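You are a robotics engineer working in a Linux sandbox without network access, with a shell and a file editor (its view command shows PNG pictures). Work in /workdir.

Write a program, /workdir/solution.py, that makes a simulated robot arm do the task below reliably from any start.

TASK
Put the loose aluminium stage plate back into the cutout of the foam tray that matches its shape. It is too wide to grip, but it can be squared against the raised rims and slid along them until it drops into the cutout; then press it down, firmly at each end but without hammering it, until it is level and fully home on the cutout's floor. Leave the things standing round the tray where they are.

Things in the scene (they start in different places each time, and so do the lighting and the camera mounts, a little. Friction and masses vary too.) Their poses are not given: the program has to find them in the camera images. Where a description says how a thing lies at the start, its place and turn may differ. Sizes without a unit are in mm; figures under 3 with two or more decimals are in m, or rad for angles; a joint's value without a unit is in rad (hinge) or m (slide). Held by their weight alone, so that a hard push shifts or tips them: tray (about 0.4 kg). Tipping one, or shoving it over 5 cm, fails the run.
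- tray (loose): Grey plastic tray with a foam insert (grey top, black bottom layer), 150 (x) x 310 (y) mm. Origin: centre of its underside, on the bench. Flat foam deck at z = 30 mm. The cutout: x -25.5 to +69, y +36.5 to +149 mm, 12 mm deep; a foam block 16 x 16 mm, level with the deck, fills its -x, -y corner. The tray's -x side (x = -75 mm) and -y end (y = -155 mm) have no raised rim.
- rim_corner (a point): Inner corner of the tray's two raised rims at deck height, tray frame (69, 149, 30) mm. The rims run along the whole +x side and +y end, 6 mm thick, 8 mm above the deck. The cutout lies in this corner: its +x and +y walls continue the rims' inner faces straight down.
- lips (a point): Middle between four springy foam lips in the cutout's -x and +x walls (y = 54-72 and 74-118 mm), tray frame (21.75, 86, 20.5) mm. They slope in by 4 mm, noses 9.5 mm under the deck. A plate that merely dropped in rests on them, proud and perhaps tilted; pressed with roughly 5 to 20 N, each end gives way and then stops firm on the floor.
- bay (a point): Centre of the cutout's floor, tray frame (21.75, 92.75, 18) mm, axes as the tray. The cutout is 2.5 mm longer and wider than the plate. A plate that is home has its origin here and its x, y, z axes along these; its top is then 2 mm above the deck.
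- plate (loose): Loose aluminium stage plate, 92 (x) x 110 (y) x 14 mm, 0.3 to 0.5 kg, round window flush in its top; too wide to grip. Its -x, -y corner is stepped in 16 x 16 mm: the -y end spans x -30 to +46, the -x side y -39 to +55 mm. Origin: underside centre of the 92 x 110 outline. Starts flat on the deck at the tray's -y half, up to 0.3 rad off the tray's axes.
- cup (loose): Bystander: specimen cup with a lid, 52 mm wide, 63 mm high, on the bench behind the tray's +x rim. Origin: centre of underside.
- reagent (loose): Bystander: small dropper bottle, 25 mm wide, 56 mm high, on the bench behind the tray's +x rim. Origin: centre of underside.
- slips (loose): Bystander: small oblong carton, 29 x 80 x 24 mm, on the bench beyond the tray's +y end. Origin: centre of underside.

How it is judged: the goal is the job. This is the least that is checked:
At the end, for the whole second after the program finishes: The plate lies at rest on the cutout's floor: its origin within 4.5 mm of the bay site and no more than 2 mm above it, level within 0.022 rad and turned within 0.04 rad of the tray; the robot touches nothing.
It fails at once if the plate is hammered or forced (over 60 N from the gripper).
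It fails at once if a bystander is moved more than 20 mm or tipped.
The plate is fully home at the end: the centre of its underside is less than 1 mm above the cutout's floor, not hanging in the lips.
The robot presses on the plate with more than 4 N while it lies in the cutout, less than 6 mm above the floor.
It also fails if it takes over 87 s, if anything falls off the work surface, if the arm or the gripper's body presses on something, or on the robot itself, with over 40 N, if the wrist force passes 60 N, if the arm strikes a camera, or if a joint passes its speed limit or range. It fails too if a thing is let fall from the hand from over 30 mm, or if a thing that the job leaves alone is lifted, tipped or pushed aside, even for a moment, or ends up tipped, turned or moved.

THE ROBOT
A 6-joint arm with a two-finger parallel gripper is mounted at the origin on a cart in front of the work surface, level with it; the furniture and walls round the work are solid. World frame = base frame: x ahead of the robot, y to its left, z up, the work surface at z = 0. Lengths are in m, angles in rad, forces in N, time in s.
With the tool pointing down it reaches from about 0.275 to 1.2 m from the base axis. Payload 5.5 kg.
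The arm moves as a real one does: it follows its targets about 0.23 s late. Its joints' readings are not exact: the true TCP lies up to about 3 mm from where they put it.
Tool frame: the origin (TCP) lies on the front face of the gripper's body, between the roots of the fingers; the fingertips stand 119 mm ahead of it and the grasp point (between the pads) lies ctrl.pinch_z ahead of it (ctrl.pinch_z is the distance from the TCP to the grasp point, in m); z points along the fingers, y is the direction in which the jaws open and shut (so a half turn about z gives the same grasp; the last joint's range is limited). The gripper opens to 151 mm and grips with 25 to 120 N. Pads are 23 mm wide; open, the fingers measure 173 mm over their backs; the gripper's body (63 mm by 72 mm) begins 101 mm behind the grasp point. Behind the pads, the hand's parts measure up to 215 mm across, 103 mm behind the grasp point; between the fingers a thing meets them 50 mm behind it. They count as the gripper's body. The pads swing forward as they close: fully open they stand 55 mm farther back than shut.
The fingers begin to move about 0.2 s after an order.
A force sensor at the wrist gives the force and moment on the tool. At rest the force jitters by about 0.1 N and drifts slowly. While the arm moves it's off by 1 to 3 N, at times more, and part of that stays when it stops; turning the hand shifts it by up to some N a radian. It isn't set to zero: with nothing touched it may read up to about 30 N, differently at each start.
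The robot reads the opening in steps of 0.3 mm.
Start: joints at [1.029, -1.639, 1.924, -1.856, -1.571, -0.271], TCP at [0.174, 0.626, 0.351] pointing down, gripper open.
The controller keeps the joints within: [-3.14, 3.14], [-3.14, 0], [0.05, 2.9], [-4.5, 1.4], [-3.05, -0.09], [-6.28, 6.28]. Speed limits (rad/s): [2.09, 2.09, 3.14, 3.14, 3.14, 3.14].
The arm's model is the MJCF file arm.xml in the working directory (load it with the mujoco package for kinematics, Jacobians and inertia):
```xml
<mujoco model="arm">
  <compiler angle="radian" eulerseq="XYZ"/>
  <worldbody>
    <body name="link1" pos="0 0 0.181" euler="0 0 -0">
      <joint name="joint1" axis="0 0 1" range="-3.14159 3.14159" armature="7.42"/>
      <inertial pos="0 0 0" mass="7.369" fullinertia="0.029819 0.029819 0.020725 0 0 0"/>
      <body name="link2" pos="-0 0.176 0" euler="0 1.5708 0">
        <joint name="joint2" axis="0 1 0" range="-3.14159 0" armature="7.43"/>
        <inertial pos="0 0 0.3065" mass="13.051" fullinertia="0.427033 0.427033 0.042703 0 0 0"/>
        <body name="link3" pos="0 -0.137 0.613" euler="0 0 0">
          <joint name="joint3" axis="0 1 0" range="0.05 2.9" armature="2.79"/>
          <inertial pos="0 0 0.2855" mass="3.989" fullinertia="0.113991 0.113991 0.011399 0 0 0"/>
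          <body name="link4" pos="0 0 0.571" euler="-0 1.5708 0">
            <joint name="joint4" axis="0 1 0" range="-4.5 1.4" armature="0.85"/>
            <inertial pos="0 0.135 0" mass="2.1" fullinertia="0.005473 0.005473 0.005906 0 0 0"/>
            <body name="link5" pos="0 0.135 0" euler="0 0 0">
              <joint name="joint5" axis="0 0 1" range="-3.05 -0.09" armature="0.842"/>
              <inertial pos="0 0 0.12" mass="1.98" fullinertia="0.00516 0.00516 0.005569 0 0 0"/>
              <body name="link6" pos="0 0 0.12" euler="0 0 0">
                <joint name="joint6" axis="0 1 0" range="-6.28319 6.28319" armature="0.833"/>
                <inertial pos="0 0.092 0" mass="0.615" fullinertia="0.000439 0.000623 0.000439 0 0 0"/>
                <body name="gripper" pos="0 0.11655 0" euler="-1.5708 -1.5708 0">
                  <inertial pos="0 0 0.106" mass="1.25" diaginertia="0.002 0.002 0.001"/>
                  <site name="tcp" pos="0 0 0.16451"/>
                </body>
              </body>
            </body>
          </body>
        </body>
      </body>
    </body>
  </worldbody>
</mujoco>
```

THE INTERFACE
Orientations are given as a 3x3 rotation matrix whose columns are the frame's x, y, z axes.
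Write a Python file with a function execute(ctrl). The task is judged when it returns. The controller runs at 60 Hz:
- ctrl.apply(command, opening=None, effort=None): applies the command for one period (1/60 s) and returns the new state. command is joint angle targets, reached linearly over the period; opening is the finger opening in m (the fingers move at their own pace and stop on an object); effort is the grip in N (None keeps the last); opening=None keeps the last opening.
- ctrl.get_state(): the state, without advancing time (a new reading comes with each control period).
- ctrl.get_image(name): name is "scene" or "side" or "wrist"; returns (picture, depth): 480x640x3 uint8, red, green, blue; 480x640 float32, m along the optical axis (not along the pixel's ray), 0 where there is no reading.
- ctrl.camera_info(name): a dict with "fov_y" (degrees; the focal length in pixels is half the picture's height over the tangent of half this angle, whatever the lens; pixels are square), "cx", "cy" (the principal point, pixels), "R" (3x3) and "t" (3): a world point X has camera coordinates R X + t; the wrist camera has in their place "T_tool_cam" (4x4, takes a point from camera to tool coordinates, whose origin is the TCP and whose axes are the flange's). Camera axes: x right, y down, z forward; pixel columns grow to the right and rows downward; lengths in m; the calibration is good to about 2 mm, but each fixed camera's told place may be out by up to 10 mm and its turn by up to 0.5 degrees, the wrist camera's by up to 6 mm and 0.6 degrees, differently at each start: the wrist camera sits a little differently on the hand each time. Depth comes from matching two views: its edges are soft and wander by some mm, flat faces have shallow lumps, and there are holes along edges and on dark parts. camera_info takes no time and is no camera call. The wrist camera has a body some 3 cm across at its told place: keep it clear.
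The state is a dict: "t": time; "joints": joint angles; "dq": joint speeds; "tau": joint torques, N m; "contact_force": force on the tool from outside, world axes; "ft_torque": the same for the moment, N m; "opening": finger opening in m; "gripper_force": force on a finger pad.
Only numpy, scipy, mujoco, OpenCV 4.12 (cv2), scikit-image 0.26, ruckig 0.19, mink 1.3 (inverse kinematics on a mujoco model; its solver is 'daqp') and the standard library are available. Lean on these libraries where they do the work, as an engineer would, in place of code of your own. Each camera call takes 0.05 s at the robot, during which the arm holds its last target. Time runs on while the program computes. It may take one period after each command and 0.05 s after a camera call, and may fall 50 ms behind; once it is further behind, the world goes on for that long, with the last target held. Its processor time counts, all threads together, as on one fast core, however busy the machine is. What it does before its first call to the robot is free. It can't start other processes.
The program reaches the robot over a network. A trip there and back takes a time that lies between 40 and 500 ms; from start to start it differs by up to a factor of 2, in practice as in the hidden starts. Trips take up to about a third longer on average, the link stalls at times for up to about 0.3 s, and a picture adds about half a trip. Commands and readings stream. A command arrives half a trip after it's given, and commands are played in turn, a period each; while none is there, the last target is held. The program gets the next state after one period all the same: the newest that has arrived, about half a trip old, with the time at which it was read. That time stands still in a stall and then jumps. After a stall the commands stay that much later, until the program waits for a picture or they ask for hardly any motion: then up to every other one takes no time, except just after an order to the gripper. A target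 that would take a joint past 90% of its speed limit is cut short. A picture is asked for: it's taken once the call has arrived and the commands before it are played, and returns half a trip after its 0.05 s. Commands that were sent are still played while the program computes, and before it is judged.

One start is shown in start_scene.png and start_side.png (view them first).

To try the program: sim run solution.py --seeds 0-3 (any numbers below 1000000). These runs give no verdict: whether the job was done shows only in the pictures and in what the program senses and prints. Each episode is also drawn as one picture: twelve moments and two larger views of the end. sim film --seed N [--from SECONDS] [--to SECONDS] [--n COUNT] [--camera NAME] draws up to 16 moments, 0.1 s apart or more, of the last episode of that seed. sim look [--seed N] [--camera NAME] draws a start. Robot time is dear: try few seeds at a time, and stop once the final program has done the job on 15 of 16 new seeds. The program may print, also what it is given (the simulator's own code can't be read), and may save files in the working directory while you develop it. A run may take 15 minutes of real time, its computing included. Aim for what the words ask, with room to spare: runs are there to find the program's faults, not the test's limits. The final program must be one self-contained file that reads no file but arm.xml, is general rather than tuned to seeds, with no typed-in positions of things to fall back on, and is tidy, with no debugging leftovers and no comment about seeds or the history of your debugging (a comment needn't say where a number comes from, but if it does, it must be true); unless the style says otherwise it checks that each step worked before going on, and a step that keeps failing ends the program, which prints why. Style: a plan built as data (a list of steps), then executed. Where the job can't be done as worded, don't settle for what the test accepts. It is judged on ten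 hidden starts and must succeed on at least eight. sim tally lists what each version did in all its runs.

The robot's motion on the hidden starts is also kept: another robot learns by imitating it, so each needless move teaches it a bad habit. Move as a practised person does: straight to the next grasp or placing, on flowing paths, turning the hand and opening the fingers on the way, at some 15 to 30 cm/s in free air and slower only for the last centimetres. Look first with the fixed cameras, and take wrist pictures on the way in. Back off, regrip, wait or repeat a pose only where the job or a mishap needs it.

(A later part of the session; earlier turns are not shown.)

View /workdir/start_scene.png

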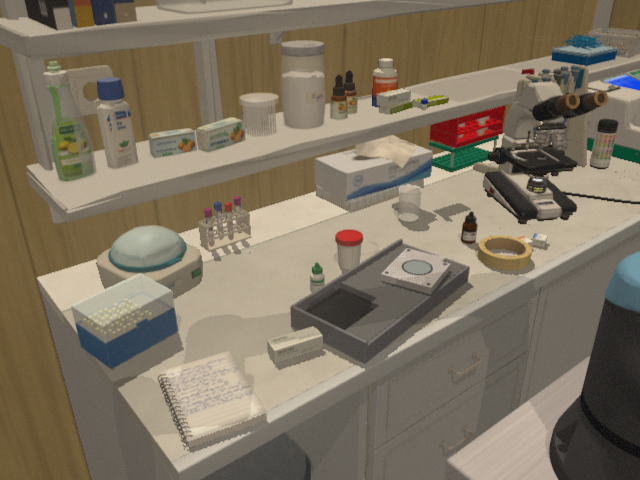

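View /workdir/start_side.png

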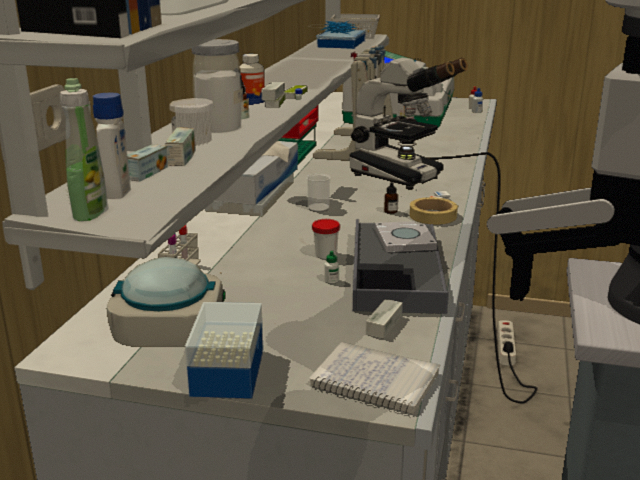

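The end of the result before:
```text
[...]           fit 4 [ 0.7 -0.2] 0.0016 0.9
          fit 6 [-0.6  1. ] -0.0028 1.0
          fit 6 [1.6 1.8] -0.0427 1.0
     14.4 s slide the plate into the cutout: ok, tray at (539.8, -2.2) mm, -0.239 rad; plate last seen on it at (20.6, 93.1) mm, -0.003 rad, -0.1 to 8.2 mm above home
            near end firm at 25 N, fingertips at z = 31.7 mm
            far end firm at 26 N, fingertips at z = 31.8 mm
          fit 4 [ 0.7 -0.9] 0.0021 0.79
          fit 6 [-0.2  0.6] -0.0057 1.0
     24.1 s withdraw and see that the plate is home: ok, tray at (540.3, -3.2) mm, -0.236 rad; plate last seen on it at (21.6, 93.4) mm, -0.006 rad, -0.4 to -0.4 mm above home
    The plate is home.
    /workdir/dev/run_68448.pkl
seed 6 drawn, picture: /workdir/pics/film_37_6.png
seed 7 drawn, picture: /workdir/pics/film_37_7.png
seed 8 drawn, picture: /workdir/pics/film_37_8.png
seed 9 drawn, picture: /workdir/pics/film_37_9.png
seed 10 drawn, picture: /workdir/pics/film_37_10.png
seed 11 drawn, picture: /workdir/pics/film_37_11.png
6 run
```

```bash
cd /workdir; cat > dev/fa.py <<'E'


_push, _n = Job.push, Counter()
def push(self, heading, start, end):
    _n[heading] += 1; end = np.array(end)
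    if _n[heading] == 1: end = end - ([.004, 0] if heading == 0 else [0, .004])
    return _push(self, heading, start, end)
Job.push = push
_inc = Job.is_in_cutout
def inc(self):
    return True if (self.slides == 1 and not self.caught) else _inc(self)
Job.is_in_cutout = inc; PLAN[3].is_done = inc
E
cat > dev/fb.py <<'E'


_push, _n = Job.push, Counter()
def push(self, heading, start, end):
    _n[heading] += 1; end = np.array(end)
    if _n[heading] == 1 and heading != 0: end = end - [.005, 0]
    return _push(self, heading, start, end)
Job.push = push
_m = Job.measure
def m(self, view):
    if len(self.stops) == 2 and not _n['lost']:
        _n['lost'] = 1; raise StepFailed('injected')
    _m(self, view)
Job.measure = m
E
cat solution.py dev/fa.py > fault_a.py; cat solution.py dev/fb.py > fault_b.py; sim run fault_a.py --seeds 6; sim run fault_b.py --seeds 7
```

```text
seed 6: ran (38.38 s, 0.71 s of it while the program computed)
  peaks (forces smoothed over 0.04 s; joint_speed as a share of its limit): {'wrist_N': 29.54, 'joint_speed': 0.51}
  printed:
      0.0 s find the tray: ok, plate not yet measured
      4.0 s look at the tray and the plate: ok, tray at (471.8, -17.4) mm, -0.068 rad; plate last seen on it at (-0.1, -56.2) mm, -0.100 rad, 12.1 to 12.3 mm above home
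      6.9 s square the plate against the side rim: FAILED, tray at (470.9, -14.7) mm, -0.063 rad; plate last seen on it at (20.7, -52.4) mm, -0.001 rad, 12.1 to 12.4 mm above home
      8.1 s square the plate against the side rim: ok, tray at (471.4, -14.5) mm, -0.061 rad; plate last seen on it at (22.9, -50.8) mm, 0.002 rad, 12.1 to 12.4 mm above home
     15.1 s slide the plate into the cutout: ok, tray at (471.7, -14.4) mm, -0.062 rad; plate last seen on it at (21.3, 88.0) mm, 0.005 rad, -0.3 to 13.7 mm above home
     20.5 s press the near end: FAILED, the plate has caught on the edge of the cutout
     22.6 s look at the tray and the plate: ok, tray at (471.4, -15.5) mm, -0.066 rad; plate last seen on it at (21.6, 89.6) mm, 0.013 rad, 0.6 to 13.9 mm above home
     27.2 s slide the plate into the cutout: ok, tray at (471.2, -14.2) mm, -0.063 rad; plate last seen on it at (20.6, 92.9) mm, -0.003 rad, -0.0 to 9.2 mm above home
            near end firm at 25 N, fingertips at z = 31.6 mm
     31.2 s press the near end: ok, tray at (471.2, -14.2) mm, -0.063 rad; plate last seen on it at (20.6, 92.9) mm, -0.003 rad, -0.0 to 9.2 mm above home
            far end firm at 27 N, fingertips at z = 31.6 mm
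     35.0 s press the far end: ok, tray at (471.2, -14.2) mm, -0.063 rad; plate last seen on it at (20.6, 92.9) mm, -0.003 rad, -0.0 to 9.2 mm above home
     37.0 s withdraw and see that the plate is home: ok, tray at (472.0, -15.4) mm, -0.060 rad; plate last seen on it at (21.4, 93.3) mm, 0.000 rad, -0.3 to -0.3 mm above home
    The plate is home.
seed 6 drawn, picture: /workdir/pics/film_38_6.png
1 run
seed 7: ran (30.42 s, 0.67 s of it while the program computed)
  peaks (forces smoothed over 0.04 s; joint_speed as a share of its limit): {'wrist_N': 26.9, 'joint_speed': 0.55}
  printed:
      0.0 s find the tray: ok, plate not yet measured
      3.8 s look at the tray and the plate: ok, tray at (554.2, 31.8) mm, -0.142 rad; plate last seen on it at (-14.0, -45.3) mm, 0.192 rad, 12.0 to 12.3 mm above home
      7.2 s square the plate against the side rim: ok, tray at (554.9, 33.7) mm, -0.140 rad; plate last seen on it at (22.9, -55.5) mm, 0.001 rad, 12.0 to 12.1 mm above home
     14.3 s slide the plate into the cutout: ok, tray at (555.4, 33.3) mm, -0.139 rad; plate last seen on it at (20.2, 93.1) mm, -0.001 rad, -0.1 to 10.0 mm above home
            near end firm at 24 N, fingertips at z = 31.8 mm
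     18.4 s press the near end: ok, tray at (555.4, 33.3) mm, -0.139 rad; plate last seen on it at (20.2, 93.1) mm, -0.001 rad, -0.1 to 10.0 mm above home
            far end firm at 25 N, fingertips at z = 31.8 mm
     22.6 s press the far end: ok, tray at (555.4, 33.3) mm, -0.139 rad; plate last seen on it at (20.2, 93.1) mm, -0.001 rad, -0.1 to 10.0 mm above home
     24.5 s withdraw and see that the plate is home: FAILED, injected
     26.5 s look at the tray and the plate: ok, tray at (555.0, 32.6) mm, -0.143 rad; plate last seen on it at (21.6, 93.2) mm, 0.000 rad, -0.3 to 0.2 mm above home
     29.0 s withdraw and see that the plate is home: ok, tray at (555.8, 32.7) mm, -0.136 rad; plate last seen on it at (21.5, 93.7) mm, 0.000 rad, -0.5 to -0.4 mm above home
    The plate is home.
seed 7 drawn, picture: /workdir/pics/film_39_7.png
1 run
```

```bash
cd /workdir; rm -f fault_a.py fault_b.py cap.py trial.py; awk 'length>120' solution.py; python -m pyflakes solution.py 2>&1 | head -3; sed -n '1,60p;185,640p' solution.py
```

```text
"""Slide the stage plate along the tray's rims into its cutout and press it home.

The tray weighs little and would slide before a rim could be felt, so the pushes are measured out
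with the wrist camera, which is calibrated on the fingertips in its own picture. The presses are
felt with the wrist force sensor. PLAN, at the end of the file, lists the steps.
"""
from collections import Counter, deque
from dataclasses import dataclass
from typing import Callable

import cv2
import mink
import mujoco
import numpy as np
from ruckig import InputParameter, Ruckig, Trajectory
from scipy.ndimage import gaussian_filter1d, map_coordinates
from scipy.optimize import least_squares
from scipy.spatial.transform import Rotation

cv2.setNumThreads(1)

MM = 1e-3
DT = 1 / 60

# Tray and plate, each in its own frame.
FLOOR_Z, DECK_Z, RIM_Z = 18 * MM, 30 * MM, 38 * MM
RIM_X, RIM_Y = 69 * MM, 149 * MM
BAY = np.array([21.75, 92.75]) * MM
PLATE_HALF = np.array([46, 55]) * MM
PLATE_THICKNESS = 14 * MM
HOME_TOP_Z = FLOOR_Z + PLATE_THICKNESS
TRAY_OUTLINE = np.array([(-75, -155), (75, -155), (75, 155), (-75, 155)]) * MM
PLATE_OUTLINE = np.array([(-30, -55), (46, -55), (46, 55), (-46, 55), (-46, -39), (-30, -39)]) * MM

# The hand pushes and presses with both fingertips, a fixed distance apart.
OPENING = 45 * MM
FINGER_LENGTH = 115.1 * MM      # TCP to fingertips at this opening
FINGER_FRONT = 11.5 * MM        # half a pad's width
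FINGER_OFFSET = 5 * MM          # along the pushed side, away from the plate's stepped corner
TOWARDS_SIDE_RIM, TOWARDS_END_RIM = 0.0, np.pi / 2

# Fingertip places in the tray's frame.
SURVEY_POINT = np.array([-60, -35, 170]) * MM
INSPECTION_POINT = np.array([22, 40, 90]) * MM
PUSH_Z = DECK_Z + 4.5 * MM
HOP_Z = DECK_Z + PLATE_THICKNESS + 14 * MM
CLEARANCE = 8 * MM              # from the plate while coming down beside it
SNUG = 0.5 * MM                 # pushes aim this far into the side rim
PRESS_Y = {"near": -42 * MM, "far": 38 * MM}    # in the plate's frame

TRAVEL_SPEED, NEAR_SPEED, DESCENT_SPEED, PUSH_SPEED, CREEP_SPEED = 0.30, 0.18, 0.08, 0.07, 0.02
TURN_RADIUS = 0.12              # path length that a radian of turning counts as
ARM_LAG, SETTLE_TIME = 0.23, 0.4

BUMP_FORCE = 20.0               # ends a move in free air or a push
FIRM_FORCE = 23.0               # ends a press
OVERLOAD_FORCE = 45.0           # ends the moves into and out of a press
PRESS_LEAD = 1.0 * MM           # the arm's servos answer this much lag with about 25 N
MAX_ATTEMPTS = 3

    points, grey = points[in_reach], grey[in_reach]
    bench = np.abs(points[:, 2]) < 25 * MM
    height = points[:, 2] - plane_height(fit_plane(points[bench]), points[:, :2])
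    dark = grey < 0.7 * np.median(grey[bench])
    votes = (dark & (np.abs(height - DECK_Z) < 20 * MM)) * 1.0 - (~dark & (np.abs(height) < 25 * MM))
    low = np.abs(height) < 60 * MM
    tray, score = match_outline(points[low, :2], votes[low], TRAY_OUTLINE, np.arange(-1.2, 1.21, 0.06), 5 * MM)
    if score < 0.42:
        raise StepFailed("the scene camera shows nothing of the tray's size and shape")
    return tray


def outline_edges(outline, heights, contrast):
    """Edges (start, end, height, contrast) of an anticlockwise outline; contrast +1 rises outward."""
    heights = np.broadcast_to(heights, len(outline))
    return [(a, b, z, contrast) for a, b, z in zip(outline, np.roll(outline, -1, axis=0), heights)]


def fingertip_edges(opening, z):
    """The black fingertips' inner and front edges, in the hand's frame."""
    gap, front = opening / 2, FINGER_FRONT - 0.3 * MM      # the tips' corners are rounded
    lines = [((-6 * MM, gap), (6 * MM, gap)), ((front, gap + 4 * MM), (front, gap + 8 * MM)),
             ((6 * MM, -gap), (-6 * MM, -gap)), ((front, -gap - 8 * MM), (front, -gap - 4 * MM))]
    return [(np.array(a), np.array(b), z, +1) for a, b in lines]


def fit_edges(view, image, edges, guess, reaches, slope=(0, 0), piece=8 * MM, may_be_hidden=True):
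    """Refine a pose until the model's edges lie on the steps in an image of the view.

    Each round searches its reach in pixels to either side of every short piece of edge. slope tilts
    the model in its own frame. Returns the pose and the share of visible pieces that agree with it,
    among the edges along x or those along y, whichever is less.
    """
    pieces = []
    for a, b, z, contrast in edges:
        marks = np.linspace(a, b, max(1, int(np.linalg.norm(b - a) / piece)) + 1)
        pieces += [(np.linspace(p, q, 9)[1:-1], z, contrast) for p, q in zip(marks, marks[1:])]
    local, heights, contrasts = map(np.array, zip(*pieces))
    heights = heights[:, None] + local @ slope

    def project(x):
        return view.project(np.dstack([Pose(x[:2], x[2]).to_parent(local), heights]))

    def sample(source, pixels, order):
        return map_coordinates(source, [pixels[..., 1], pixels[..., 0]], order=order, cval=np.nan)

    # Unknowns: x, y, yaw, and the pixels by which blur and bevels shift all edges outward.
    x = start = np.r_[guess.xy, guess.yaw, 0.0]
    spread = np.array([20 * MM, 20 * MM, 0.2, 1.5])
    for reach in reaches:
        pixels, distance = project(x)
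        along = pixels[:, -1] - pixels[:, 0]
        outward = along[:, ::-1] * [-1, 1] / np.linalg.norm(along, axis=1, keepdims=True)
        offsets = np.arange(-reach - 1, reach + 1.01, 0.25)
        strips = pixels[:, :, None] + outward[:, None, None] * offsets[:, None]
        rise = gaussian_filter1d(sample(image, strips, 1).mean(1), 2.5, order=1)[:, 4:-4]
        visible = np.isfinite(rise).all(1)
        if may_be_hidden:
            depth = sample(view.depth, strips, 0)
            visible &= ~((depth > 0) & (depth < distance[..., None] - 18 * MM)).any((1, 2))
            visible &= (depth > 0).mean((1, 2)) > 0.5
        rise = np.nan_to_num(rise) * contrasts[:, None]
        peak = rise.argmax(1)
        found = visible & (rise.max(1) > 0.005) & (peak > 0) & (peak < rise.shape[1] - 1)
        seen = pixels.mean(1) + outward * offsets[4 + peak, None]

        def misfit(x):
            return ((project(x)[0].mean(1) - seen) * outward).sum(1)[found] + x[3]

        x = least_squares(lambda x: np.r_[misfit(x), (x - start) / spread], x, x_scale=spread, ftol=1e-4,
                          loss="soft_l1" if reach > 3 else "cauchy", f_scale=0.5).x
    agrees = found.copy()
    agrees[found] = np.abs(misfit(x)) < 1.2
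    along_x = np.ptp(local[..., 0], axis=1) > np.ptp(local[..., 1], axis=1)
    return Pose(x[:2], x[2]), min(agrees[kind].sum() / max(visible[kind].sum(), 1) for kind in (along_x, ~along_x))


def find_tray_from_above(view, rough_yaw):
    """Tray pose, to a few mm, from the heights in a wrist view of all of it."""
    points, _ = view.cloud(stride=3)
    points = points[np.abs(points[:, 2] - DECK_Z) < 40 * MM]
    tray, score = match_outline(points[:, :2], np.sign(points[:, 2] - FLOOR_Z + 3 * MM), TRAY_OUTLINE,
                                rough_yaw + np.arange(-0.2, 0.21, 0.02), 3 * MM)
    if score < 0.6:
        raise StepFailed("the wrist camera cannot make out the tray")
    return tray


def measure_tray(view, guess):
    """Exact tray pose, from the step in depth round it, which shadows cannot hide."""
    edges = outline_edges(TRAY_OUTLINE, (DECK_Z, RIM_Z, RIM_Z, DECK_Z), +1)
    tray, agreement = fit_edges(view, view.relief(), edges, guess, (12, 5, 5))
    if agreement < 0.4:
        raise StepFailed("the tray is not where it was expected")
    return tray


def measure_plate(view, tray):
    """Pose of the plate's underside in the tray's frame, and the plane of its top in its own frame.

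    The plate is looked for where something stands proud of the deck, and in the cutout.
    """
    points, _ = view.cloud(stride=3)
    xy, z = tray.to_local(points[:, :2]), points[:, 2]
    within_rims = np.all((xy > TRAY_OUTLINE[0] - 30 * MM) & (xy < np.array([RIM_X, RIM_Y]) - 3 * MM), axis=1)
    xy, z = xy[within_rims & (z < HOP_Z)], z[within_rims & (z < HOP_Z)]
    proud, score = match_outline(xy, np.sign(z - DECK_Z - 3 * MM), PLATE_OUTLINE, np.arange(-0.48, 0.5, 0.04), 2 * MM)

    fits = []
    for guess in [Pose(BAY, 0.0)] + [proud] * bool(score > 0.3):
        local = guess.to_local(xy)
        over = np.all(np.abs(local) < PLATE_HALF - 8 * MM, axis=1) & (z > DECK_Z - 4 * MM)
        over &= np.any(local > 24 * MM - PLATE_HALF, axis=1)      # not the stepped corner
        if over.sum() < 500:
            continue
        top = fit_plane(np.c_[local, z][over])
        face, agreement = fit_edges(view, view.brightness(), outline_edges(PLATE_OUTLINE, top[2], -1),
                                    tray.carry(guess), (10, 4, 2), top[:2])
        underside = face.carry(Pose(top[:2] * PLATE_THICKNESS, 0.0))
        fits.append((agreement, underside.relative_to(tray), top))
    agreement, plate, top = max(fits, key=lambda fit: fit[0], default=(0, None, None))
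    if agreement < 0.4:
        raise StepFailed("the wrist camera cannot make out the plate")
    return plate, top


# ---------------------------------------------------------------- motion

@dataclass
class Leg:
    """A straight move to a hand pose; the next leg sets in blend metres before its end."""
    goal: np.ndarray
    speed: float
    blend: float = 0.0


def distance_profile(length, speed):
    """Distance covered after each control period of a jerk-limited move from rest to rest."""
    request, move = InputParameter(1), Trajectory(1)
    request.current_position, request.target_position = [0.0], [length]
    request.max_velocity, request.max_acceleration, request.max_jerk = [speed], [0.7], [5.0]
    Ruckig(1).calculate(request, move)
    times = np.minimum(np.arange(DT, move.duration + DT, DT), move.duration)
    return np.array([move.at_time(t)[0][0] for t in times])


def flowing_path(start, legs):
    """Hand poses, one per control period, of the legs overlapped at their corners."""
    parts, begin, previous = [], 0, start
    for leg in legs:
        move = leg.goal - previous
        length = max(np.linalg.norm(move * [1, 1, 1, TURN_RADIUS]), 1e-6)
        covered = distance_profile(length, leg.speed)
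        parts.append((begin + np.arange(len(covered)), covered / length, move))
        begin += min(np.searchsorted(covered, length - leg.blend) + 1, len(covered))
        previous = leg.goal
    ticks = np.arange(max(span[-1] for span, _, _ in parts) + 1)
    return start + sum(np.outer(np.interp(ticks, span, share, left=0), move) for span, share, move in parts)


class Arm:
    """The arm with its tool pointing down.

    A hand pose is (x, y, z, yaw): the point midway between the fingertips, and the heading of the
    side of the hand that carries the wrist camera, which is the side that pushes.
    """

    def __init__(self, ctrl):
        self.ctrl = ctrl
        model = mujoco.MjModel.from_xml_path("arm.xml")
        self.commanded, self.measured = mink.Configuration(model), mink.Configuration(model)
        self.task = mink.FrameTask("tcp", "site", position_cost=1.0, orientation_cost=0.3)
        self.limits = [mink.ConfigurationLimit(model)]
        self.state = ctrl.get_state()
        self.commanded.update(self.state["joints"])
        self.target = self.hand()
        self.force_zero = self.state["contact_force"]

    def tool(self):
        """Measured axes and origin of the tool frame."""
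        self.measured.update(self.state["joints"])
        frame = self.measured.get_transform_frame_to_world("tcp", "site").as_matrix()
        return frame[:3, :3], frame[:3, 3]

    def hand(self):
        """Measured hand pose."""
        axes, origin = self.tool()
        return np.r_[origin + axes[:, 2] * FINGER_LENGTH, np.arctan2(axes[1, 0], axes[0, 0])]

    def force(self):
        return self.state["contact_force"] - self.force_zero

    def send(self, hand):
        """Command a hand pose for one period."""
        frame = np.diag([1.0, -1.0, -1.0, 1.0])
        frame[:2, :2] = turn(hand[3]) @ frame[:2, :2]
        frame[:3, 3] = hand[:3] + [0, 0, FINGER_LENGTH]
        self.task.set_target(mink.SE3.from_matrix(frame))
        for _ in range(2):
            velocity = mink.solve_ik(self.commanded, [self.task], DT, "daqp", damping=1e-9, limits=self.limits)
            self.commanded.integrate_inplace(velocity, DT)
        self.target = np.array(hand)
        self.state = self.ctrl.apply(self.commanded.q, opening=OPENING)

    def hold(self, seconds):
        for _ in range(round(seconds / DT)):
            self.send(self.target)

    def follow(self, legs, force_limit=BUMP_FORCE):
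        """Run through the legs in one motion; if the hand meets something firm, go back to where it did."""
        for hand in flowing_path(self.target, legs):
            self.send(hand)
            force = np.linalg.norm(self.force())
            if force > force_limit:
                for back in flowing_path(self.target, [Leg(self.hand(), NEAR_SPEED)]):
                    self.send(back)
                raise StepFailed(f"the hand met {force:.0f} N on its way")

    def rise(self, z):
        """The leg that takes the hand straight up to this height, if it is lower."""
        x, y, now, yaw = self.target
        return [Leg(np.array([x, y, z, yaw]), NEAR_SPEED, 6 * MM)] if now < z - MM else []

    def lift_off(self):
        """Legs that part the fingers from the plate they pushed and raise them above it."""
        if self.target[2] > HOP_Z - MM:
            return []
        back = self.target - np.r_[turn(self.target[3]) @ [4 * MM, 0], 0, 0]
        return [Leg(back, PUSH_SPEED, 3 * MM), Leg(np.r_[back[:2], HOP_Z, back[3]], NEAR_SPEED, 8 * MM)]

    def press_until_firm(self, firm_force):
        """Go down until the hand stands against this force; returns the force and the height.

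        The target only ever leads the measured hand by a little, which bounds the force however late
        the readings come. The lead grows slowly while something holds the hand up.
        """
        lead, firm_for, deadline = PRESS_LEAD, 0.0, self.state["t"] + 20.0
        heights = deque(maxlen=15)
        while firm_for < 0.2:
            force = self.force()[2]
            heights.append(self.hand()[2])
            if heights[-1] < HOME_TOP_Z - 6 * MM or self.state["t"] > deadline:
                raise StepFailed("the press found no firm stop")
            target = self.target.copy()
            if force >= firm_force:
                firm_for += DT
            else:
                firm_for = 0.0
                if force < 10.0:
                    lead = PRESS_LEAD
                elif heights[0] - heights[-1] < 0.25 * MM:
                    lead = min(lead + 0.3 * MM * DT, 2 * PRESS_LEAD)
                target[2] = np.clip(heights[-1] - lead, target[2] - 5 * MM * DT, target[2])
            self.send(target)
        return force, heights[-1]


# ---------------------------------------------------------------- the job

class Job:
    """The actions and checks of the plan, and what is known of the tray and the plate."""

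    def __init__(self, ctrl):
        self.ctrl, self.arm = ctrl, Arm(ctrl)
        self.wrist_info = ctrl.camera_info("wrist")
        mount = np.array(self.wrist_info["T_tool_cam"])
        self.mount = mount[:3, :3], mount[:3, 3]
        self.finger_front = FINGER_FRONT
        self.firm_force = FIRM_FORCE
        self.tray = None            # pose in the world
        self.plate = None           # pose of its underside in the tray's frame
        self.top = None             # plane of the plate's top in the plate's frame
        self.slides = 0
        self.caught = False         # a press has found the plate on the cutout's edge
        self.stops = {}             # height at which the hand stopped firm, for each end pressed
        self.seen_home = False

    def at(self, x, y, z, heading):
        """Hand pose given in the tray's frame."""
        return np.r_[self.tray.to_parent([x, y]), z, self.tray.yaw + heading]

    def is_behind_plate(self, heading):
        """Whether the fingers are still down from a push in this direction."""
        return self.arm.target[2] < PUSH_Z + MM and abs(self.arm.target[3] - self.tray.yaw - heading) < 0.1

    # ---- measuring

    def wrist_view(self):
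        self.arm.hold(SETTLE_TIME)
        picture, depth = self.ctrl.get_image("wrist")
        self.arm.state = self.ctrl.get_state()
        if self.arm.target[2] > HOP_Z - MM:
            self.arm.force_zero = self.arm.state["contact_force"]
        axes, origin = self.arm.tool()
        view = View(picture, depth, self.wrist_info, axes @ self.mount[0], origin + axes @ self.mount[1])
        view.level_on_deck(pivot=self.arm.hand()[:3])
        return view

    def calibrate_mount(self, view):
        """Move the camera, and the tray with it, until it sees the fingertips where the arm says they are."""
        hand = self.arm.hand()
        told = Pose(hand[:2], hand[3])
        edges = fingertip_edges(self.arm.state["opening"], hand[2])
        seen, agreement = fit_edges(view, view.brightness(), edges, told, (16, 16, 4, 2),
                                    piece=4 * MM, may_be_hidden=False)
        if agreement < 0.6:
            raise StepFailed("the wrist camera cannot make out the fingertips")
        view.origin[:2] = told.to_parent(seen.to_local(view.origin[:2]))
        view.axes[:2] = turn(told.yaw - seen.yaw) @ view.axes[:2]
        self.tray = told.carry(self.tray.relative_to(seen))
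        axes, origin = self.arm.tool()
        self.mount = axes.T @ view.axes, axes.T @ (view.origin - origin)

    def measure(self, view):
        self.tray = measure_tray(view, self.tray)
        self.plate, self.top = measure_plate(view, self.tray)

    def corner_heights(self):
        """How far each corner of the plate is above home."""
        return plane_height(self.top, PLATE_OUTLINE) - HOME_TOP_Z

    def describe(self):
        if self.plate is None:
            return "plate not yet measured"
        x, y = self.plate.xy / MM
        heights = self.corner_heights() / MM
        tray_x, tray_y = self.tray.xy / MM
        return (f"tray at ({tray_x:.1f}, {tray_y:.1f}) mm, {self.tray.yaw:.3f} rad; plate last seen on it at "
                f"({x:.1f}, {y:.1f}) mm, {self.plate.yaw:.3f} rad, "
                f"{heights.min():.1f} to {heights.max():.1f} mm above home")

    # ---- actions

    def find_tray(self):
        info = self.ctrl.camera_info("scene")
        axes = np.array(info["R"]).T
        self.tray = find_tray_from_afar(View(*self.ctrl.get_image("scene"), info, axes, -axes @ info["t"]))

    def survey(self):
        self.arm.follow(self.arm.lift_off() + [Leg(self.at(*SURVEY_POINT, TOWARDS_SIDE_RIM), TRAVEL_SPEED)])
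        view = self.wrist_view()
        self.tray = find_tray_from_above(view, self.tray.yaw)
        self.calibrate_mount(view)
        self.measure(view)

    def push(self, heading, start, end):
        """Legs that bring the fingers down at start and push to end, slowly for the last bit."""
        start, end = np.array(start), np.array(end)
        creep = Leg(self.at(*end, PUSH_Z, heading), CREEP_SPEED)
        if self.is_behind_plate(heading):
            return [creep]
        distance = np.linalg.norm(end - start)
        almost = end + (start - end) * min(7 * MM / distance, 1)
        return self.arm.lift_off() + [Leg(self.at(*start, HOP_Z, heading), NEAR_SPEED, 10 * MM),
                                      Leg(self.at(*start, PUSH_Z, heading), DESCENT_SPEED, 3 * MM),
                                      Leg(self.at(*almost, PUSH_Z, heading), PUSH_SPEED, 2 * MM), creep]

    def square(self):
        y = self.plate.to_parent([-PLATE_HALF[0], FINGER_OFFSET])[1]
        start = self.plate.to_parent(PLATE_OUTLINE)[:, 0].min() - self.finger_front - CLEARANCE
        end = RIM_X - 2 * PLATE_HALF[0] - self.finger_front + SNUG
        self.arm.follow(self.push(TOWARDS_SIDE_RIM, (start, y), (end, y)))
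        self.measure(self.wrist_view())
        # The plate now rests against the fingers, which shows exactly where their front faces are.
        touched = self.plate.to_parent([-PLATE_HALF[0], FINGER_OFFSET])[0]
        front = touched - self.tray.to_local(self.arm.hand()[:2])[0]
        self.finger_front = np.clip(front, FINGER_FRONT - 3 * MM, FINGER_FRONT + 3 * MM)

    def slide(self):
        start = self.plate.to_parent([FINGER_OFFSET, -PLATE_HALF[1] - self.finger_front - CLEARANCE])
        end = (RIM_X - PLATE_HALF[0] + FINGER_OFFSET + SNUG,
               RIM_Y - 2 * PLATE_HALF[1] - self.finger_front + self.slides * MM)    # a repeat goes further
        self.slides, self.caught, self.stops = self.slides + 1, False, {}
        self.arm.follow(self.push(TOWARDS_END_RIM, start, end))
        self.arm.hold(ARM_LAG)
        over_near_end = self.at(BAY[0], BAY[1] + PRESS_Y["near"], HOP_Z, TOWARDS_END_RIM)
        self.arm.follow(self.arm.lift_off() + [Leg(over_near_end, NEAR_SPEED)])
        self.measure(self.wrist_view())

    def press(self, end):
        """Press one end of the plate: briskly while only the lips can hold it, then by feel."""
        def spot(z):
            return self.at(BAY[0], BAY[1] + PRESS_Y[end], z, TOWARDS_END_RIM)

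        proud = HOME_TOP_Z + self.corner_heights().max()
        if self.stops:
            feel_from = min(self.stops.values()) + 1.0 * MM
        else:
            feel_from = HOME_TOP_Z + 2.3 * MM if self.has_dropped() else proud + 2.3 * MM
        above = max(proud, RIM_Z) + 9 * MM
        try:
            self.arm.follow(self.arm.rise(above) + [Leg(spot(above), NEAR_SPEED, 5 * MM),
                                                    Leg(spot(max(proud, feel_from)), DESCENT_SPEED, 2 * MM),
                                                    Leg(spot(feel_from), CREEP_SPEED)], OVERLOAD_FORCE)
            force, height = self.arm.press_until_firm(self.firm_force)
            self.caught = height > HOME_TOP_Z + 8 * MM
            if self.caught:
                raise StepFailed("the plate has caught on the edge of the cutout")
        except StepFailed:
            self.withdraw()
            raise
        self.stops[end] = height
        print(f"        {end} end firm at {force:.0f} N, fingertips at z = {height / MM:.1f} mm")

    def inspect(self):
        away = Leg(self.at(*INSPECTION_POINT, TOWARDS_END_RIM), NEAR_SPEED)
        self.arm.follow(self.arm.rise(RIM_Z + 9 * MM) + [away], OVERLOAD_FORCE)
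        self.measure(self.wrist_view())
        self.seen_home = self.is_home()
        if not self.seen_home:
            self.stops = {}
            self.firm_force += 3.0

    def withdraw(self):
        if legs := self.arm.rise(INSPECTION_POINT[2]):
            self.arm.follow(legs, np.inf)

    # ---- checks

    def is_square(self):
        gap = RIM_X - PLATE_HALF[0] - self.plate.xy[0]
        return self.is_in_cutout() or (gap < 1.5 * MM and abs(self.plate.yaw) < 0.03)

    def has_dropped(self):
        """Whether all of the plate's underside is below the deck."""
        return self.corner_heights().max() < DECK_Z - FLOOR_Z - 1 * MM

    def is_in_cutout(self):
        """Whether the plate lies in the cutout, or tilted into it and clear of its edges."""
        offset = np.abs(self.plate.xy - BAY)
        if self.has_dropped():
            return np.all(offset < 3.5 * MM) and abs(self.plate.yaw) < 0.04
        return not self.caught and np.all(offset < [2 * MM, 1.25 * MM]) and abs(self.plate.yaw) < 0.03

    def is_home(self):
        return self.is_in_cutout() and self.top[2] - HOME_TOP_Z < 0.7 * MM and np.hypot(*self.top[:2]) < 0.015


@dataclass
class Step:
    name: str
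    act: Callable[[Job], None]
    is_done: Callable[[Job], bool]


PLAN = [
    Step("find the tray", Job.find_tray, lambda job: job.tray is not None),
    Step("look at the tray and the plate", Job.survey, lambda job: job.plate is not None),
    Step("square the plate against the side rim", Job.square, Job.is_square),
    Step("slide the plate into the cutout", Job.slide, Job.is_in_cutout),
    Step("press the near end", lambda job: job.press("near"), lambda job: "near" in job.stops),
    Step("press the far end", lambda job: job.press("far"), lambda job: "far" in job.stops),
    Step("withdraw and see that the plate is home", Job.inspect, lambda job: job.seen_home),
]
```

```bash
cd /workdir; python - <<'E'
s=open('solution.py').read()
def rep(a,b):
    global s
    assert s.count(a)==1,a
    s=s.replace(a,b)
rep("HOME_TOP_Z < 0.7 * MM","HOME_TOP_Z < 0.4 * MM")
rep('''    fits = []
    for guess in [Pose(BAY, 0.0)] + [proud] * bool(score > 0.3):
''','''    guesses = [Pose(BAY, 0.0), proud] if score > 0.3 else [Pose(BAY, 0.0)]

    fits = []
    for guess in guesses:
''')
rep("2 * MM)\n\n    guesses","2 * MM)\n    guesses")
open('solution.py','w').write(s)
E
sim run solution.py --seeds 100-107 > dev/f1.txt; grep -v 'press the\|find the tray\|drawn' dev/f1.txt | sed 's/plate last seen on it at//;s/peaks.*{/{/' | cut -c1-190
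```

```text
seed 100: ran (30.18 s, 1.08 s of it while the program computed)
  {'wrist_N': 28.8, 'joint_speed': 0.54}
  printed:
      4.4 s look at the tray and the plate: ok, tray at (535.8, -32.7) mm, -0.234 rad;  (3.4, -73.6) mm, -0.033 rad, 12.1 to 12.3 mm above home
      7.4 s square the plate against the side rim: ok, tray at (536.5, -31.6) mm, -0.231 rad;  (22.8, -72.9) mm, -0.000 rad, 12.0 to 12.2 mm above home
     14.8 s slide the plate into the cutout: ok, tray at (537.0, -31.3) mm, -0.231 rad;  (21.5, 92.2) mm, 0.008 rad, -0.4 to 13.4 mm above home
     23.2 s look at the tray and the plate: ok, tray at (537.1, -31.9) mm, -0.232 rad;  (19.8, 93.0) mm, -0.005 rad, -0.9 to 13.6 mm above home
     26.4 s square the plate against the side rim: FAILED, tray at (538.0, -31.8) mm, -0.243 rad;  (20.0, 93.6) mm, -0.002 rad, -1.0 to 13.4 mm above home
     27.7 s square the plate against the side rim: FAILED, tray at (539.8, -31.9) mm, -0.255 rad;  (20.2, 93.7) mm, -0.002 rad, -1.0 to 13.4 mm above home
    Giving up: could not square the plate against the side rim in 3 attempts (tray at (539.8, -31.9) mm, -0.255 rad;  (20.2, 93.7) mm, -0.002 rad, -1.0 to 13.4 mm above home).
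seed 101: ran (26.19 s, 0.52 s of it while the program computed)
  {'wrist_N': 30.2, 'joint_speed': 0.43}
  printed:
      4.5 s look at the tray and the plate: ok, tray at (460.7, -74.1) mm, 0.033 rad;  (-14.0, -43.1) mm, -0.080 rad, 11.8 to 12.4 mm above home
      7.8 s square the plate against the side rim: ok, tray at (461.5, -72.5) mm, 0.038 rad;  (22.6, -40.9) mm, -0.008 rad, 11.9 to 12.5 mm above home
     14.7 s slide the plate into the cutout: ok, tray at (461.1, -72.2) mm, 0.037 rad;  (20.6, 92.7) mm, -0.005 rad, 0.1 to 9.5 mm above home
            near end firm at 25 N, fingertips at z = 31.5 mm
            far end firm at 26 N, fingertips at z = 31.5 mm
     24.7 s withdraw and see that the plate is home: ok, tray at (461.6, -72.9) mm, 0.036 rad;  (21.7, 92.5) mm, 0.000 rad, -0.7 to -0.3 mm above home
    The plate is home.
seed 102: ran (26.65 s, 0.82 s of it while the program computed)
  {'wrist_N': 28.35, 'joint_speed': 0.43}
  printed:
      4.6 s look at the tray and the plate: ok, tray at (545.0, -80.0) mm, -0.101 rad;  (-6.3, -63.8) mm, 0.038 rad, 12.2 to 12.4 mm above home
      7.8 s square the plate against the side rim: ok, tray at (545.6, -79.0) mm, -0.099 rad;  (22.9, -65.9) mm, 0.000 rad, 12.0 to 12.3 mm above home
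     14.9 s slide the plate into the cutout: ok, tray at (545.4, -79.4) mm, -0.102 rad;  (20.8, 93.1) mm, 0.005 rad, 0.2 to 8.3 mm above home
            near end firm at 25 N, fingertips at z = 31.7 mm
            far end firm at 26 N, fingertips at z = 31.8 mm
     25.1 s withdraw and see that the plate is home: ok, tray at (546.4, -80.5) mm, -0.097 rad;  (21.5, 93.3) mm, -0.000 rad, -0.5 to -0.2 mm above home
    The plate is home.
seed 103: ran (25.43 s, 0.46 s of it while the program computed)
  {'wrist_N': 28.69, 'joint_speed': 0.42}
  printed:
      4.0 s look at the tray and the plate: ok, tray at (453.3, -24.8) mm, 0.174 rad;  (-2.9, -79.7) mm, 0.097 rad, 12.1 to 12.4 mm above home
      7.2 s square the plate against the side rim: ok, tray at (453.3, -22.0) mm, 0.180 rad;  (22.9, -85.3) mm, -0.002 rad, 12.3 to 12.4 mm above home
     14.6 s slide the plate into the cutout: ok, tray at (453.1, -21.7) mm, 0.184 rad;  (20.2, 92.5) mm, -0.004 rad, 0.2 to 10.0 mm above home
            near end firm at 24 N, fingertips at z = 31.5 mm
            far end firm at 26 N, fingertips at z = 31.4 mm
     24.0 s withdraw and see that the plate is home: ok, tray at (453.5, -22.1) mm, 0.184 rad;  (21.4, 92.2) mm, -0.001 rad, -0.6 to -0.4 mm above home
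    The plate is home.
seed 104: ran (25.8 s, 0.43 s of it while the program computed)
  {'wrist_N': 27.88, 'joint_speed': 0.44}
  printed:
      4.1 s look at the tray and the plate: ok, tray at (561.6, -54.0) mm, -0.189 rad;  (-12.4, -50.9) mm, -0.053 rad, 12.0 to 12.4 mm above home
      7.4 s square the plate against the side rim: ok, tray at (562.4, -53.3) mm, -0.186 rad;  (22.9, -49.0) mm, 0.000 rad, 12.1 to 12.2 mm above home
     14.3 s slide the plate into the cutout: ok, tray at (562.4, -53.6) mm, -0.186 rad;  (20.4, 93.2) mm, 0.001 rad, 0.1 to 9.5 mm above home
            near end firm at 25 N, fingertips at z = 31.8 mm
            far end firm at 25 N, fingertips at z = 31.8 mm
     24.4 s withdraw and see that the plate is home: ok, tray at (563.2, -54.2) mm, -0.182 rad;  (21.5, 93.1) mm, -0.004 rad, -0.4 to -0.3 mm above home
    The plate is home.
seed 105: ran (26.37 s, 0.67 s of it while the program computed)
  {'wrist_N': 31.22, 'joint_speed': 0.43}
  printed:
      4.2 s look at the tray and the plate: ok, tray at (453.5, -36.4) mm, -0.005 rad;  (-12.0, -75.3) mm, 0.027 rad, 12.1 to 12.4 mm above home
      7.5 s square the plate against the side rim: ok, tray at (454.1, -34.8) mm, 0.003 rad;  (22.7, -77.5) mm, -0.005 rad, 12.2 to 12.6 mm above home
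     14.9 s slide the plate into the cutout: ok, tray at (454.0, -34.3) mm, 0.007 rad;  (20.5, 92.1) mm, -0.008 rad, 0.2 to 8.9 mm above home
            near end firm at 26 N, fingertips at z = 31.5 mm
            far end firm at 26 N, fingertips at z = 31.5 mm
     24.8 s withdraw and see that the plate is home: ok, tray at (454.4, -35.2) mm, 0.006 rad;  (21.6, 92.2) mm, -0.003 rad, -0.6 to -0.3 mm above home
    The plate is home.
seed 106: ran (26.21 s, 0.56 s of it while the program computed)
  {'wrist_N': 27.86, 'joint_speed': 0.43}
  printed:
      4.2 s look at the tray and the plate: ok, tray at (538.5, -52.2) mm, -0.020 rad;  (-0.8, -78.7) mm, -0.186 rad, 12.2 to 12.4 mm above home
      7.4 s square the plate against the side rim: ok, tray at (539.4, -50.5) mm, -0.016 rad;  (23.4, -70.4) mm, 0.002 rad, 12.1 to 12.4 mm above home
     14.6 s slide the plate into the cutout: ok, tray at (538.9, -50.1) mm, -0.014 rad;  (20.3, 92.2) mm, 0.000 rad, 0.1 to 10.2 mm above home
            near end firm at 24 N, fingertips at z = 31.7 mm
            far end firm at 26 N, fingertips at z = 31.7 mm
     24.8 s withdraw and see that the plate is home: ok, tray at (539.4, -50.8) mm, -0.012 rad;  (21.6, 92.5) mm, 0.001 rad, -0.4 to -0.2 mm above home
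    The plate is home.
seed 107: ran (26.62 s, 0.48 s of it while the program computed)
  {'wrist_N': 30.28, 'joint_speed': 0.42}
  printed:
      4.3 s look at the tray and the plate: ok, tray at (558.8, -64.8) mm, 0.109 rad;  (-10.1, -81.1) mm, 0.295 rad, 12.1 to 12.4 mm above home
      7.7 s square the plate against the side rim: ok, tray at (558.7, -62.8) mm, 0.117 rad;  (22.9, -96.1) mm, 0.001 rad, 12.2 to 12.2 mm above home
     15.3 s slide the plate into the cutout: ok, tray at (558.5, -62.6) mm, 0.117 rad;  (20.2, 92.7) mm, -0.001 rad, -0.1 to 10.1 mm above home
            near end firm at 27 N, fingertips at z = 31.7 mm
            far end firm at 26 N, fingertips at z = 31.7 mm
     25.2 s withdraw and see that the plate is home: ok, tray at (559.1, -63.0) mm, 0.118 rad;  (21.5, 92.6) mm, -0.002 rad, -0.4 to -0.4 mm above home
    The plate is home.
8 run
```

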